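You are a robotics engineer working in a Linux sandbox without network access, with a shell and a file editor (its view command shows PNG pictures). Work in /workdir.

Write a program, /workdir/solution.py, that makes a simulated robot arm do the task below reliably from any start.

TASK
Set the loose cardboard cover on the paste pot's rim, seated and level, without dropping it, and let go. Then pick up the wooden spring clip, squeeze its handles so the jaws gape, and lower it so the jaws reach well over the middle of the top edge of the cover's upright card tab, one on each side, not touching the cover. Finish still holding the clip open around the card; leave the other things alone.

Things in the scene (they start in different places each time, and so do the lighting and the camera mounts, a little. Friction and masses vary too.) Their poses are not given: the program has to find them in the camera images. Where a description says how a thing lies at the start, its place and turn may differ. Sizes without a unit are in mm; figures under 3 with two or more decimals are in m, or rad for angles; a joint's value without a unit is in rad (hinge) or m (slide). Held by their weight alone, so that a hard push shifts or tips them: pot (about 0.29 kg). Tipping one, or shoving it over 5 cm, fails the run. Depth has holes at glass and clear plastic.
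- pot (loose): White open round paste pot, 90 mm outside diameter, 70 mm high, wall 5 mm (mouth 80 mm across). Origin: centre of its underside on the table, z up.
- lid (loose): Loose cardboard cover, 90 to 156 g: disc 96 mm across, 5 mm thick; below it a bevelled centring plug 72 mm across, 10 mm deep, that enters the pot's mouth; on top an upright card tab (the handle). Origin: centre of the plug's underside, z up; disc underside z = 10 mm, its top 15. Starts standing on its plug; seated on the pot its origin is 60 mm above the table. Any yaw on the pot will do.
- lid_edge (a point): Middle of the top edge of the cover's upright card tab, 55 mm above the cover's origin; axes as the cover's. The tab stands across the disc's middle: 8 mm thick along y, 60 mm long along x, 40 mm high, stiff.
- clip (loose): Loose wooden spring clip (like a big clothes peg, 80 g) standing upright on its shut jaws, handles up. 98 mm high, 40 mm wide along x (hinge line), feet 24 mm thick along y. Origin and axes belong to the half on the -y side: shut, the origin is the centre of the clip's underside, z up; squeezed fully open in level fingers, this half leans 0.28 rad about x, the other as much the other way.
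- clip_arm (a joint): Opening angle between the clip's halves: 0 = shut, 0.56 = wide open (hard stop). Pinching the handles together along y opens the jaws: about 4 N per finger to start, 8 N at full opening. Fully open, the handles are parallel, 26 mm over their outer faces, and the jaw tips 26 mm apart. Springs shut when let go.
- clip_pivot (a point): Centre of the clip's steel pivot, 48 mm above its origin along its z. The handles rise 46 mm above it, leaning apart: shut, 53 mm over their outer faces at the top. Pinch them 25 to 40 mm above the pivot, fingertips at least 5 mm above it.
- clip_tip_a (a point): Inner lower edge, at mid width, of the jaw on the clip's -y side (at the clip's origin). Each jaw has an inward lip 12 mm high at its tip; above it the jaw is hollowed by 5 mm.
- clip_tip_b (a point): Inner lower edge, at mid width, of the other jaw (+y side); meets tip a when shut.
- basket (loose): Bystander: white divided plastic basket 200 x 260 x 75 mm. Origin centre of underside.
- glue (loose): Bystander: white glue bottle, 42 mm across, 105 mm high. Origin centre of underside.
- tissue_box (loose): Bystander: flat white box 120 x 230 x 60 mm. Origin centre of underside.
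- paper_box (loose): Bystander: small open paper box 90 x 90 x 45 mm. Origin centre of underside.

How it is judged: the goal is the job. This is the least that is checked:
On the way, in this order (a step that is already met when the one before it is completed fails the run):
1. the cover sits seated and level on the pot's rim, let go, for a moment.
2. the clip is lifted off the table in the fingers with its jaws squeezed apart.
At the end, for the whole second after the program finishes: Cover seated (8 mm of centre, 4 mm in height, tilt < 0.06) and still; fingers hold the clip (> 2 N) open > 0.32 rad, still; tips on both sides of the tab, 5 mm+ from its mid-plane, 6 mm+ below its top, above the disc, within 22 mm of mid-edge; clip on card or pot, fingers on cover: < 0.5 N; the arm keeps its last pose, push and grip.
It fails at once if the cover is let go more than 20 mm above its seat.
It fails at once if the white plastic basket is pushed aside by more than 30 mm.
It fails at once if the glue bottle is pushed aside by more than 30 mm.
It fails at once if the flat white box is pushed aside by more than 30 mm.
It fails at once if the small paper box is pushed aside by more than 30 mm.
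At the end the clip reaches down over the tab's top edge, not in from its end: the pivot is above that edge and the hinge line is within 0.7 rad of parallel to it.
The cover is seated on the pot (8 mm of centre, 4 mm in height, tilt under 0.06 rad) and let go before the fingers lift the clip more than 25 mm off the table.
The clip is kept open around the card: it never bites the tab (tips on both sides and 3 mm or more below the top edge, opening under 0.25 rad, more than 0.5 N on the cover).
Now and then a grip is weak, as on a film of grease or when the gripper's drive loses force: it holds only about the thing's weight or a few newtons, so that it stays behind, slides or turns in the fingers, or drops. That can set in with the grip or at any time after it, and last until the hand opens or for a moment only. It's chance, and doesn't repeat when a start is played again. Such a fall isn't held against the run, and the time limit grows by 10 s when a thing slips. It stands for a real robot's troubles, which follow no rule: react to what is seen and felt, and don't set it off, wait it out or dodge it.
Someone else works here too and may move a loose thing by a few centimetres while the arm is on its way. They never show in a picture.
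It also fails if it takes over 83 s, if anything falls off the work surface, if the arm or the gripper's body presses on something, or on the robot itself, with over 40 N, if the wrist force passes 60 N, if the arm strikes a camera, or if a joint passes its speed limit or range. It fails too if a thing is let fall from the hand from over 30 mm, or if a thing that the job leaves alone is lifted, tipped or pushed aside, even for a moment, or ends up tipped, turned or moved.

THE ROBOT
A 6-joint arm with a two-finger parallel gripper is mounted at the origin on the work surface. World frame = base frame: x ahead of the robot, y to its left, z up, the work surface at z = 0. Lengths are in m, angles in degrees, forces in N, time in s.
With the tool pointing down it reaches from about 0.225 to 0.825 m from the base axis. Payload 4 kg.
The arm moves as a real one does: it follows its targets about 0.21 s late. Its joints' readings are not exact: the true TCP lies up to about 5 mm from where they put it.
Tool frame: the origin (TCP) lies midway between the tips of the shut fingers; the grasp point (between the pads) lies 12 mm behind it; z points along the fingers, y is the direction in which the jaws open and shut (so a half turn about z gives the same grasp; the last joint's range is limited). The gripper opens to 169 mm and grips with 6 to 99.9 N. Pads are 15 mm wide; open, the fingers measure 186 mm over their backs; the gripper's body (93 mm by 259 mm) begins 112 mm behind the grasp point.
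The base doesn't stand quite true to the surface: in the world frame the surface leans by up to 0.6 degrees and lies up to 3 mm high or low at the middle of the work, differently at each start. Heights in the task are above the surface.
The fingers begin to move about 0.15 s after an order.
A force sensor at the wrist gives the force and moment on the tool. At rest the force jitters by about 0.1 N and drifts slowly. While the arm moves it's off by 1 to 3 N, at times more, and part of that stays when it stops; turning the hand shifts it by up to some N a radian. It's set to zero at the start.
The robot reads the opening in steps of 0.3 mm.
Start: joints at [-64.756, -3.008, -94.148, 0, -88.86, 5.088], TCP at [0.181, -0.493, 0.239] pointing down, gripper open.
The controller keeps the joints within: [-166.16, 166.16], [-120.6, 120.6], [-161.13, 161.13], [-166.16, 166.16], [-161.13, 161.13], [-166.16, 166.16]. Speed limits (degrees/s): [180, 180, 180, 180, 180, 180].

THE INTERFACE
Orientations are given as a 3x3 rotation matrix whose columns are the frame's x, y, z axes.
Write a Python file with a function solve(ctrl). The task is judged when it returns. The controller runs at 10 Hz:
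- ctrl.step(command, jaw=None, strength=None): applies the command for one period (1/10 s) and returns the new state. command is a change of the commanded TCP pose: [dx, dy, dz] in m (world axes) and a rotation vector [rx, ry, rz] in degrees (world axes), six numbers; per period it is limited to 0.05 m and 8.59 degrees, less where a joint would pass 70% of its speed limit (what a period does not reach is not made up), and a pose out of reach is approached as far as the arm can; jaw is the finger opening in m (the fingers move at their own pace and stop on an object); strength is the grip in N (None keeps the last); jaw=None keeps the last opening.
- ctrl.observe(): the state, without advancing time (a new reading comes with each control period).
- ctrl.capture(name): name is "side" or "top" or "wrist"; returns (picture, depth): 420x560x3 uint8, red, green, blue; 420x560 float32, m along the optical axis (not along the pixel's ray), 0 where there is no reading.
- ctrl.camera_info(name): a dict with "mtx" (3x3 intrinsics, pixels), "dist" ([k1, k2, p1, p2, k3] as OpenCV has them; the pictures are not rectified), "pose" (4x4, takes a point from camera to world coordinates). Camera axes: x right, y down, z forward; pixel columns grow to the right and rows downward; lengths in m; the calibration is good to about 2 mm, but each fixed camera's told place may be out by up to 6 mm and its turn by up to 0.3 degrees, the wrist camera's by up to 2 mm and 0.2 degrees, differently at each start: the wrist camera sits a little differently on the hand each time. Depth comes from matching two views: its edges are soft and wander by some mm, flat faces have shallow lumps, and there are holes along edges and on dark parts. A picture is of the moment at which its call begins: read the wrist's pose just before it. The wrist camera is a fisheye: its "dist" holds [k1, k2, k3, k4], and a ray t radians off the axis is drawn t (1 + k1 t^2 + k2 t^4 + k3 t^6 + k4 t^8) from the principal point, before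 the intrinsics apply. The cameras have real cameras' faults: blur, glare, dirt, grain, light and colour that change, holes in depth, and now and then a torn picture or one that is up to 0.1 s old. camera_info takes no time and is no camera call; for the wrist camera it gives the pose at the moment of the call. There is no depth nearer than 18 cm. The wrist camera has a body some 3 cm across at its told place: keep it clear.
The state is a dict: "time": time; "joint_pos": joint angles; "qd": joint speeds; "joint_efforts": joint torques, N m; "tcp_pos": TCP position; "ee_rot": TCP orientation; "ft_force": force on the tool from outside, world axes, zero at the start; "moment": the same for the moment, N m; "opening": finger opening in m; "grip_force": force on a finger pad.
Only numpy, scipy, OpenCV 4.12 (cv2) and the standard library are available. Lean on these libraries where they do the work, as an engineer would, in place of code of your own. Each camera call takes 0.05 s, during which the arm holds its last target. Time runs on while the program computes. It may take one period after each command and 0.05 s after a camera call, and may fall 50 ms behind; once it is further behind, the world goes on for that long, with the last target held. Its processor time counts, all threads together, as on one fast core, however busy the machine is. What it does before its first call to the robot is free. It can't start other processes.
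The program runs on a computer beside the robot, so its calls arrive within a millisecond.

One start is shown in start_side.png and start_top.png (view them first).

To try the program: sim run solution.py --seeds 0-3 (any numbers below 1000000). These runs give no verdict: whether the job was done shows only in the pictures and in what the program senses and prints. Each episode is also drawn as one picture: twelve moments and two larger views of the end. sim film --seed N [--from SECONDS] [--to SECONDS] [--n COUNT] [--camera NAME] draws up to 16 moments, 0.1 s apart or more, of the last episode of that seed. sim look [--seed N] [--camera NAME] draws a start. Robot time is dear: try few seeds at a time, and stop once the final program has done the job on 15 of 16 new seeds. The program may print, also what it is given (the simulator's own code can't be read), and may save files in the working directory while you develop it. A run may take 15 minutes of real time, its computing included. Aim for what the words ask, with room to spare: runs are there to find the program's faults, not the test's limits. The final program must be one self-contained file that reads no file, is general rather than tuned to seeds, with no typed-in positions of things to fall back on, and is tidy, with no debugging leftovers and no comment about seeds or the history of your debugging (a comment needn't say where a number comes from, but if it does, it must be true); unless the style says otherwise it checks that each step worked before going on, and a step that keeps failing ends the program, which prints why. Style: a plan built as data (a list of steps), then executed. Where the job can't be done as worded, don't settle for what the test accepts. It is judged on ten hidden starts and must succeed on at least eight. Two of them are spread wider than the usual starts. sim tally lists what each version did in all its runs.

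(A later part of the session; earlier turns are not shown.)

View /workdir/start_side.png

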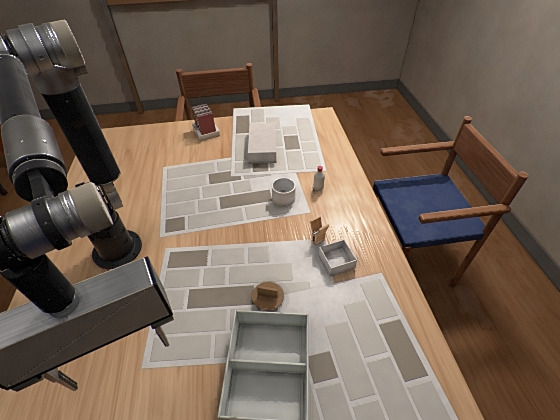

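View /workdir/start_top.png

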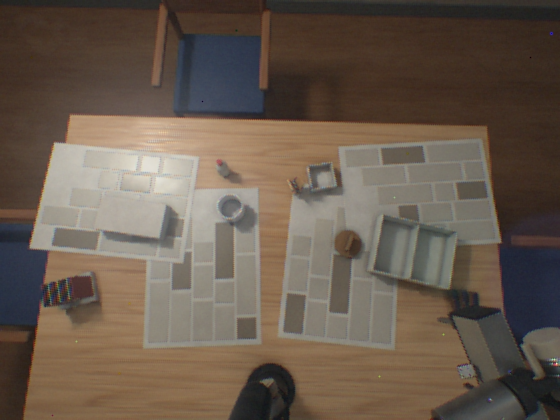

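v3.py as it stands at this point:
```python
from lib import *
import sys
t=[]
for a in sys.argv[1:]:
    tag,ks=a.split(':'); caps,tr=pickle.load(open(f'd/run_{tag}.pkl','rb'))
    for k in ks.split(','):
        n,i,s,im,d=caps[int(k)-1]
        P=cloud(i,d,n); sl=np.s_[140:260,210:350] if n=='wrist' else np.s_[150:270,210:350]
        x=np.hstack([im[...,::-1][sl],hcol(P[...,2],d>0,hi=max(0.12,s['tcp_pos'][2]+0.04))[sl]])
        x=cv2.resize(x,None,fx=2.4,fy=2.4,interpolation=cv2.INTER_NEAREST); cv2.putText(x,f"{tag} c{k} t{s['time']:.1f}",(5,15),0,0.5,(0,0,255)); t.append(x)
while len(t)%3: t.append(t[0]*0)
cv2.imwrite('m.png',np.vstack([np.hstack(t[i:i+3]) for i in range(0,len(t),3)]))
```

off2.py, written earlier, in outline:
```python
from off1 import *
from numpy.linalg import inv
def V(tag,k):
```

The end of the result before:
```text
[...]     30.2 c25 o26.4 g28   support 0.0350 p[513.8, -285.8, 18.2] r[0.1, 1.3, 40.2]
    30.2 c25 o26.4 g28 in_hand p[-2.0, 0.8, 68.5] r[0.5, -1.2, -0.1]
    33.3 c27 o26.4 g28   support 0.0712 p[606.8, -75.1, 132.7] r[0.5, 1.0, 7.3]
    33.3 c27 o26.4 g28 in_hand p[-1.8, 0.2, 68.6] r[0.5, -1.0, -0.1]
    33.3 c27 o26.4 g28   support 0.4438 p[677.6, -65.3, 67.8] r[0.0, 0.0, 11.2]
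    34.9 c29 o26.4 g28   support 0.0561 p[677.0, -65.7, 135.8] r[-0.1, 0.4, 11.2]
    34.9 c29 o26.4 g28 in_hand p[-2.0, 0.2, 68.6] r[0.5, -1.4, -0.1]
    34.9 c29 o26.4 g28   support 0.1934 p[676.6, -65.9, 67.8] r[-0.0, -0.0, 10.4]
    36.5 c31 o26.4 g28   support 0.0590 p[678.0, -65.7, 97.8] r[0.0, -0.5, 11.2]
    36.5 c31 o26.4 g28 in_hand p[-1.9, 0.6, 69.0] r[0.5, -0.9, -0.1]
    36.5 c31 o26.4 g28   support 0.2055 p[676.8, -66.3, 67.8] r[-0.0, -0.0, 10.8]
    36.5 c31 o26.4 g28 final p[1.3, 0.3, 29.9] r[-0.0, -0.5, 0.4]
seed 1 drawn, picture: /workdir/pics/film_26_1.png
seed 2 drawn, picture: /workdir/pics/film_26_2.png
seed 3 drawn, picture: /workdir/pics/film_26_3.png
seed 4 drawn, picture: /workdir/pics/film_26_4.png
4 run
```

```bash
cd /workdir; cat > tr.py <<'E'
import pickle,sys,numpy as np
caps,tr=pickle.load(open(f'd/run_{sys.argv[1]}.pkl','rb'))
for t in tr:
    if float(sys.argv[2])<=t['time']<=float(sys.argv[3]): print(round(t['time'],2),(t['tcp_pos']*1000).round(1),t['ft_force'].round(1),round(t['opening']*1000,1),round(t['grip_force'],1),t['joint_pos'].round())
E
python3 tr.py 14169.419 13.5 17.5; echo; python3 tr.py 14169.251 23 26; echo;  python3 tr.py 14169.419 23.6 26; python3 v3.py 14169.251:23,25 14169.246:25,31 14169.419:29,31
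```

View /workdir/m.png

View /workdir/pics/film_26_3.png

```text
13.58 [496.2 237.9 113.6] [-1.5  0.5 -2. ] 7.8 30.0 [  31.    3. -102.   -0.  -75.   51.]
13.68 [496.2 237.8 113.1] [-1.3  0.5 -1.5] 7.8 30.0 [  31.    3. -102.   -0.  -75.   51.]
13.78 [496.2 237.8 112.8] [-1.4  0.4 -1.5] 7.8 30.0 [  31.    3. -102.   -0.  -75.   51.]
13.98 [496.2 237.8 112.6] [-1.5  0.5 -1.4] 7.8 30.0 [  31.    3. -102.   -0.  -75.   51.]
14.08 [496.3 237.7 112.2] [-1.7  0.6 -1.3] 7.8 30.0 [  31.    3. -102.   -0.  -75.   51.]
14.18 [496.3 237.6 111. ] [-1.6  0.6 -1.3] 7.8 30.0 [  31.    3. -102.   -0.  -75.   51.]
14.28 [496.4 237.4 108.9] [-1.3  0.6 -1.5] 7.8 30.0 [  31.    3. -102.   -0.  -75.   51.]
14.38 [496.6 237.1 106.7] [-1.4  0.5 -1.5] 7.8 30.0 [  31.    3. -102.   -0.  -75.   51.]
14.48 [496.6 236.9 104.9] [-1.3  0.5 -1.8] 7.8 30.0 [  31.    3. -102.   -0.  -74.   51.]
14.58 [496.6 237.  104. ] [-1.4  0.4 -1.6] 7.8 30.0 [  31.    3. -102.   -0.  -74.   51.]
14.68 [496.5 237.2 103.6] [-1.6  0.5 -1.5] 7.8 30.0 [  31.    3. -102.   -0.  -74.   51.]
14.78 [496.5 237.3 103.5] [-1.6  0.4 -1.6] 7.8 30.0 [  31.    3. -102.   -0.  -74.   51.]
14.88 [496.5 237.3 103.5] [-1.7  0.5 -1.6] 7.8 30.0 [  31.    3. -102.   -0.  -74.   51.]
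14.98 [496.5 237.4 103.4] [-1.5  0.4 -1.4] 7.8 30.0 [  31.    3. -102.   -0.  -74.   51.]
15.08 [496.5 237.4 103. ] [-1.7  0.4 -1.4] 7.8 30.0 [  31.    3. -102.   -0.  -74.   51.]
15.18 [496.4 237.4 102.2] [-1.4  0.6 -1.3] 7.8 30.0 [  31.    3. -102.   -0.  -74.   51.]
15.28 [496.4 237.4 101.3] [-1.6  0.4 -1.5] 7.8 30.0 [  31.    3. -103.   -0.  -74.   51.]
15.38 [496.4 237.4 100.3] [-1.3  0.5 -1.4] 7.8 30.0 [  31.    3. -103.   -0.  -74.   51.]
15.48 [496.4 237.4  99.3] [-1.3  0.5 -1.5] 7.8 30.0 [  31.    3. -103.   -0.  -74.   51.]
15.58 [496.4 237.4  98.3] [-1.4  0.6 -1.6] 7.8 30.0 [  31.    3. -103.   -0.  -74.   51.]
15.68 [496.4 237.4  97.3] [-1.2  0.5 -1.5] 7.8 30.0 [  31.    3. -103.   -0.  -74.   51.]
15.78 [496.4 237.4  96.3] [-1.1  0.5 -1.5] 7.8 30.0 [  31.    3. -103.   -0.  -74.   51.]
15.88 [496.4 237.4  95.4] [-1.3  0.4 -1.5] 7.8 30.0 [  31.    4. -103.   -0.  -73.   51.]
15.98 [496.4 237.4  94.4] [-1.1  0.1 -1.4] 7.8 30.0 [  31.    4. -103.   -0.  -73.   51.]
16.08 [496.4 237.4  93.4] [-1.5  0.5 -1.8] 7.8 30.0 [  31.    4. -103.   -0.  -73.   51.]
16.18 [496.4 237.4  92.4] [-1.3  0.2 -1.5] 7.8 30.0 [  31.    4. -103.   -0.  -73.   51.]
16.28 [496.4 237.4  91.4] [-1.3  0.3 -1.3] 7.8 30.0 [  31.    4. -103.   -0.  -73.   51.]
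16.38 [496.4 237.4  90.4] [-1.4  0.4 -1.4] 7.8 30.0 [  31.    4. -103.   -0.  -73.   51.]
16.48 [496.3 237.3  89.7] [-1.8  0.4  1.7] 7.8 30.0 [  31.    4. -103.   -0.  -73.   51.]
16.58 [496.2 237.3  89.5] [-2.3  0.3  4.4] 7.8 30.0 [  31.    4. -103.   -0.  -73.   51.]
16.68 [496.2 237.3  89.5] [-2.7 -0.1  5.1] 7.8 30.0 [  31.    4. -103.   -0.  -73.   51.]
16.78 [496.2 237.3  89.5] [-2.6  0.1  5.1] 7.8 30.0 [  31.    4. -103.   -0.  -73.   51.]
16.88 [496.2 237.3  89.5] [-2.7 -0.   5.1] 7.8 30.0 [  31.    4. -103.   -0.  -73.   51.]
16.98 [496.2 237.3  89.5] [-2.7 -0.   5.2] 7.8 30.0 [  31.    4. -103.   -0.  -73.   51.]
17.08 [496.3 237.3  89. ] [-1.5  0.7 -0.3] 12.5 0.0 [  31.    4. -103.   -0.  -73.   51.]
17.18 [496.9 237.7  88.6] [-0.5  0.9 -0.4] 21.4 0.0 [  31.    4. -103.   -0.  -73.   51.]
17.28 [496.9 237.7  88.6] [-1.4  0.4 -0.3] 30.6 0.0 [  31.    4. -103.   -0.  -73.   51.]
17.38 [496.9 237.7  88.5] [-1.4  0.4 -0.1] 39.8 0.0 [  31.    4. -103.   -0.  -73.   51.]
17.48 [496.9 237.7  88.5] [-1.4  0.4 -0.1] 44.5 0.0 [  31.    4. -103.   -0.  -73.   51.]

23.02 [ 604.1 -203.3   68.2] [-0.   0.1  0.3] 73.9 0.0 [-14.  17. -91.   0. -72.  54.]
23.12 [ 604.1 -203.3   68. ] [-0.1  0.   0.4] 73.9 0.0 [-14.  17. -91.   0. -72.  54.]
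23.32 [ 604.1 -203.3   67.9] [0.  0.  0.2] 73.9 0.0 [-14.  17. -91.   0. -72.  54.]
23.43 [ 604.1 -203.3   67.8] [-0.   0.   0.3] 70.3 0.0 [-14.  17. -91.   0. -72.  54.]
23.52 [ 604.  -203.3   67.8] [-0.1 -0.1  0.3] 63.9 0.0 [-14.  17. -91.   0. -72.  54.]
23.62 [ 604.  -203.3   67.8] [0.  0.  0.3] 57.5 0.0 [-14.  17. -91.   0. -72.  54.]
23.73 [ 604.1 -203.3   67.8] [-0.3  0.1  1.7] 50.9 3.4 [-14.  17. -91.   0. -72.  54.]
23.82 [ 604.2 -203.4   68.2] [-0.  -0.4 11.7] 44.5 5.7 [-14.  17. -91.   0. -72.  54.]
23.93 [ 603.4 -203.4   68.1] [-0.2 -0.4 11.7] 38.1 6.2 [-14.  17. -91.   0. -72.  54.]
24.02 [ 605.6 -203.2   68.8] [ 3.5  3.6 15.6] 31.4 11.0 [-14.  17. -91.   0. -72.  54.]
24.12 [ 606.1 -203.4   69.1] [ 1.1  1.9 14.8] 27.2 28.8 [-14.  17. -91.   0. -72.  54.]
24.23 [ 606.1 -203.4   69.2] [ 1.7  0.7 13.5] 27.2 28.6 [-14.  17. -91.   0. -72.  54.]
24.32 [ 606.1 -203.4   69.2] [ 1.5  1.3 13.4] 27.2 28.6 [-14.  17. -91.   0. -72.  54.]
24.43 [ 606.1 -203.4   69.2] [ 1.5  1.  13.5] 27.2 28.6 [-14.  17. -91.   0. -72.  54.]
24.52 [ 606.1 -203.4   69.2] [ 1.5  1.  13.4] 27.2 28.6 [-14.  17. -91.   0. -72.  54.]
24.62 [ 606.1 -203.4   69.2] [ 1.6  1.1 13.5] 27.2 28.6 [-14.  17. -91.   0. -72.  54.]
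24.73 [ 605.9 -203.3   69.2] [2.3 0.8 8.6] 27.2 28.7 [-14.  17. -91.   0. -72.  54.]
24.82 [ 604.4 -203.    69.3] [0.8 0.  3.3] 27.2 28.4 [-14.  17. -91.   0. -73.  54.]
24.93 [ 602.1 -202.4   69.8] [-0.1  0.3 -1.5] 27.0 28.2 [-14.  17. -91.   0. -73.  54.]
25.02 [ 601.1 -202.1   72.7] [-1.1  0.7 -0.8] 27.0 28.2 [-14.  17. -91.   0. -73.  54.]
25.12 [ 602.6 -202.5   75.9] [-0.   0.3 -0.6] 27.0 28.2 [-14.  16. -90.   0. -73.  54.]
25.23 [ 604.3 -202.9   77.9] [ 0.5  0.1 -0.6] 27.0 28.2 [-14.  16. -90.   0. -73.  54.]
25.32 [ 604.2 -203.    78.8] [-0.1  0.  -1. ] 27.0 28.2 [-14.  16. -90.   0. -73.  54.]
25.43 [ 604.1 -203.1   79.3] [-0.1 -0.  -0.8] 27.0 28.2 [-14.  16. -90.   0. -74.  54.]
25.52 [ 604.1 -203.2   79.5] [-0.1  0.1 -0.7] 27.0 28.2 [-14.  16. -90.   0. -74.  54.]

23.78 [645.2 -94.5  67.8] [ 0.5 -0.5 -0.2] 73.9 0.0 [ -4.  19. -88.  -0. -73.  87.]
23.88 [645.1 -94.5  67.7] [ 0.5 -0.4 -0.1] 70.3 0.0 [ -4.  19. -88.  -0. -73.  87.]
23.98 [645.1 -94.5  67.7] [ 0.6 -0.6 -0.1] 63.9 0.0 [ -4.  19. -89.  -0. -73.  87.]
24.08 [645.1 -94.5  67.7] [ 0.6 -0.4 -0.1] 57.5 0.0 [ -4.  19. -89.  -0. -73.  87.]
24.18 [645.1 -94.5  67.7] [ 0.7 -0.3  1.2] 50.9 3.5 [ -4.  19. -89.  -0. -73.  87.]
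24.28 [644.2 -94.8  68.3] [ 0.8 -0.1 12. ] 44.5 6.0 [ -4.  19. -88.  -0. -73.  87.]
24.38 [644.2 -94.9  68.2] [ 0.4  0.  11.3] 38.1 5.8 [ -4.  19. -88.  -0. -73.  87.]
24.48 [643.6 -95.   68.4] [-5.2  0.5 19.8] 31.4 12.7 [ -4.  19. -88.  -0. -73.  87.]
24.58 [643.1 -95.3  68.9] [-1.   0.1 17.1] 26.7 29.0 [ -4.  19. -88.  -0. -73.  87.]
24.68 [643.3 -95.2  68.9] [-1.5 -0.3 15.8] 26.4 29.0 [ -4.  19. -88.  -0. -73.  87.]
24.78 [643.3 -95.2  68.9] [-1.6 -0.2 15.8] 26.4 29.0 [ -4.  19. -88.  -0. -73.  87.]
24.88 [643.3 -95.2  68.9] [-1.6 -0.2 15.7] 26.4 29.0 [ -4.  19. -88.  -0. -73.  87.]
24.98 [643.3 -95.2  68.9] [-1.5 -0.2 15.7] 26.4 29.0 [ -4.  19. -88.  -0. -73.  87.]
25.08 [643.4 -95.2  68.9] [-1.6 -0.2 14.9] 26.4 29.0 [ -4.  19. -88.  -0. -73.  87.]
25.18 [643.4 -95.2  69. ] [-1.2 -0.2 10.6] 26.4 29.0 [ -4.  19. -88.  -0. -73.  87.]
25.28 [643.1 -95.2  69.2] [ 0.3 -0.3  3.2] 26.4 28.7 [ -4.  19. -88.  -0. -73.  87.]
25.38 [643.3 -95.2  69.7] [ 0.6 -0.4 -1.6] 26.4 28.7 [ -4.  19. -88.  -0. -73.  87.]
25.48 [643.5 -95.   72.6] [ 0.5 -0.8 -0.8] 26.4 28.7 [ -4.  19. -88.  -0. -74.  87.]
25.58 [644.2 -94.8  75.8] [ 0.3 -0.3 -0.7] 26.4 28.7 [ -4.  18. -88.  -0. -74.  87.]
25.68 [644.7 -94.7  77.8] [ 0.4 -0.7 -0.6] 26.4 28.7 [ -4.  18. -88.  -0. -74.  87.]
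25.78 [644.9 -94.6  78.8] [ 0.4 -0.4 -0.7] 26.4 28.7 [ -4.  18. -88.  -0. -74.  87.]
25.88 [645.  -94.6  79.2] [ 0.5 -0.5 -0.8] 26.4 28.7 [ -4.  18. -88.  -0. -74.  87.]
25.98 [645.  -94.6  79.5] [ 0.5 -0.6 -1.1] 26.4 28.7 [ -4.  18. -88.  -0. -74.  87.]
```

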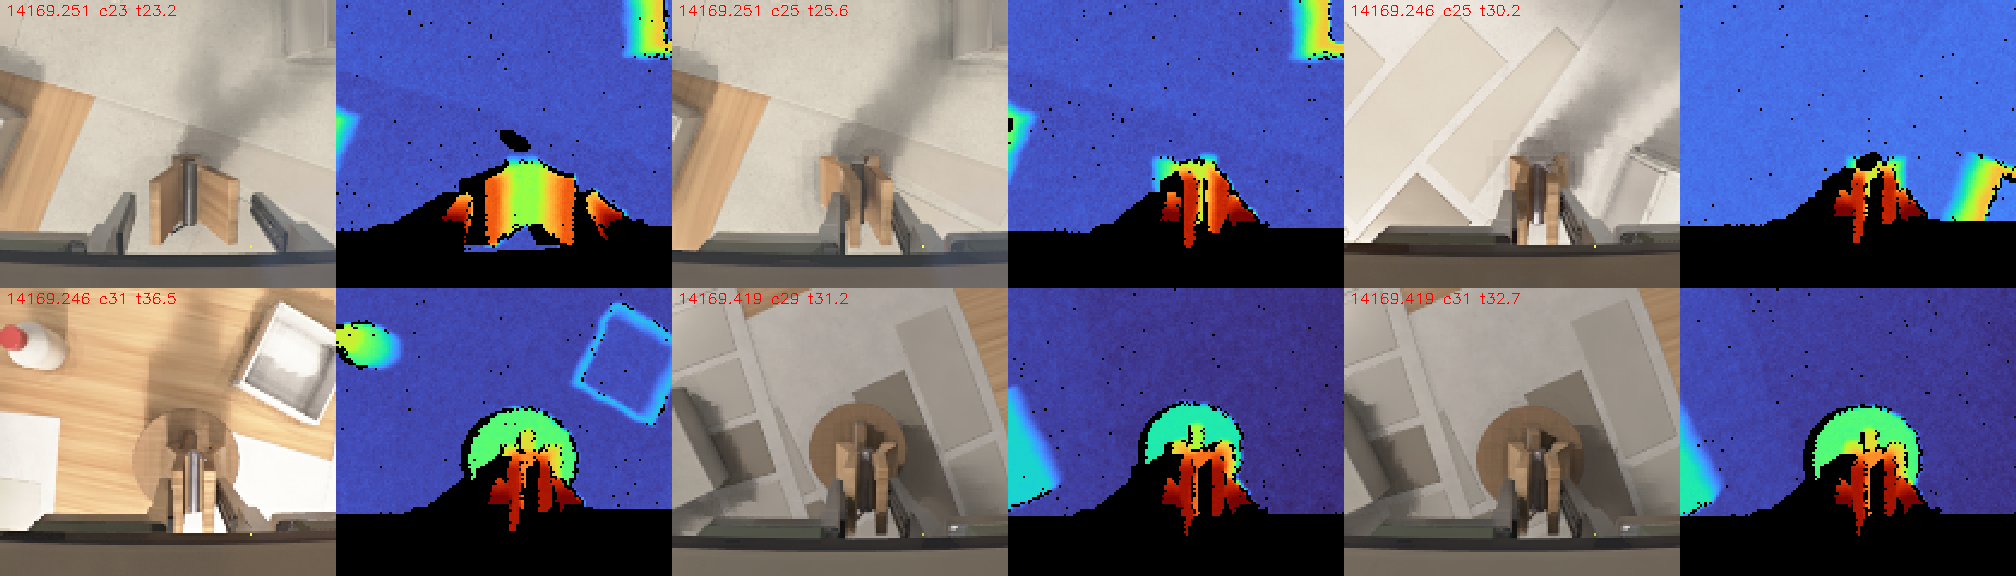

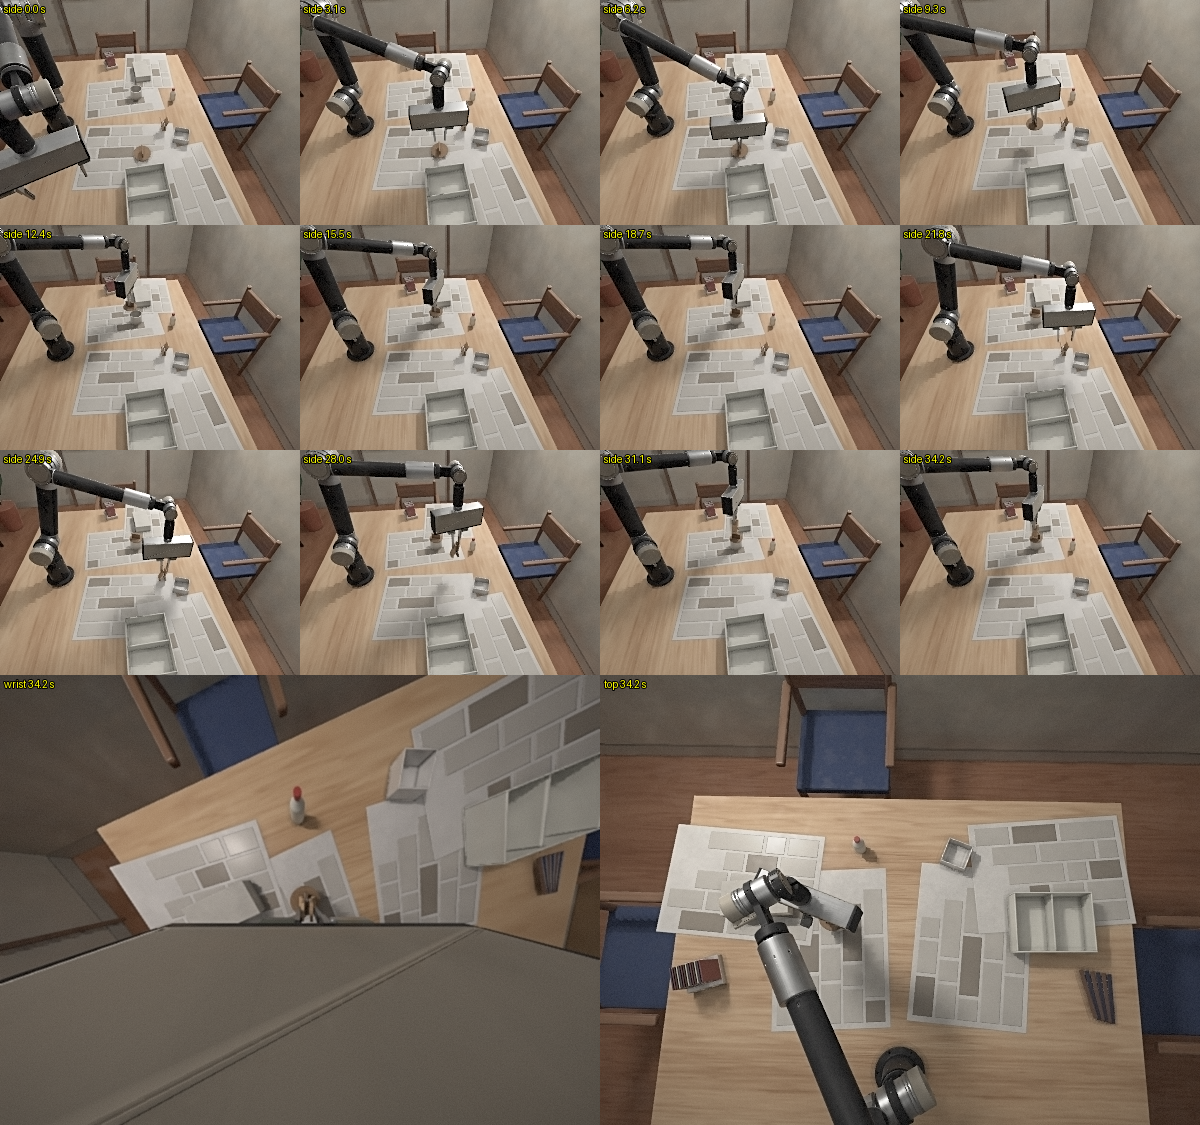

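```bash
cd /workdir; cat > off4.py <<'E'
from off2 import *
import cv2
def sc(a,b,m,W=660,s=5000,o=(330,480)):
    im=np.full((W,W,3),255,np.uint8)
    for x,y in zip(*m): cv2.circle(im,(int(o[0]+x*s),int(o[1]-y*s)),1,(150,220,150),-1)
    for x,y in zip(a,b): cv2.circle(im,(int(o[0]+x*s),int(o[1]-y*s)),2,(200,0,0),-1)
    cv2.line(im,(0,o[1]),(W,o[1]),(0,0,255))
    return im
t=[]
for tag,k in (('14169.251',25),('14169.419',25),('14169.419',27),('14169.419',29),('14169.419',31),('14169.246',25),('14169.246',27),('14169.246',31),('14169.269',25),('14169.269',27),('14169.269',31)):
    v=V(tag,k); p=v.fit(S.OPEN_CLIP,v.tool@S.DOWN@S.up(-0.068),S.FREE); print(tag,k,fmt(S.DOWN@inv(v.tool)@p),v.support(S.OPEN_CLIP,p))
    caps,_=pickle.load(open(f'd/run_{tag}.pkl','rb')); d=v.depth; P=S.transform(v.where,v.camera.rays*d.reshape(-1,1))[d.ravel()>0]
    Q=S.transform(S.DOWN@inv(v.tool),P); Q=Q[(np.hypot(Q[:,0],Q[:,1])<0.05)&(Q[:,2]>-0.07)]; M=S.transform(S.DOWN@inv(v.tool)@p,S.OPEN_CLIP.surface)
    if k==25: t.append(sc(Q[:,1],Q[:,2],(M[:,1],M[:,2]),o=(330,280))[:,130:530])
cv2.imwrite('m.png',np.hstack(t))
E
python3 off4.py
```

View /workdir/m.png

```text
import 0.6227388381958008
14169.251 25 p[0.5, 10.3, -70.2] r[6.7, -0.4, -1.6] 0.16842961757526445
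14169.419 25 p[0.4, -7.6, -69.4] r[-4.8, -0.3, 2.3] 0.11879576891781937
14169.419 27 p[0.5, -7.3, -69.1] r[-4.5, -0.4, 2.1] 0.10252237591537836
14169.419 29 p[0.5, -7.7, -69.1] r[-4.8, -0.4, 2.7] 0.11350691619202603
14169.419 31 p[0.3, -7.9, -69.1] r[-5.0, -0.1, 3.1] 0.10740439381611067
14169.246 25 p[-1.3, -7.7, -71.3] r[-5.1, 0.6, 2.1] 0.10333604556550041
14169.246 27 p[-1.0, -7.0, -71.4] r[-4.8, 0.3, 1.8] 0.10089503661513426
14169.246 31 p[0.1, -7.4, -71.7] r[-4.9, -0.5, 2.7] 0.09397884458909683
14169.269 25 p[-0.7, -4.0, -67.8] r[-3.7, 0.6, 2.2] 0.1000813669650122
14169.269 27 p[-0.5, -3.8, -67.6] r[-3.5, 0.5, 2.1] 0.09601301871440195
14169.269 31 p[-0.3, -3.4, -67.7] r[-3.4, 0.1, 2.0] 0.10537021969080554
```

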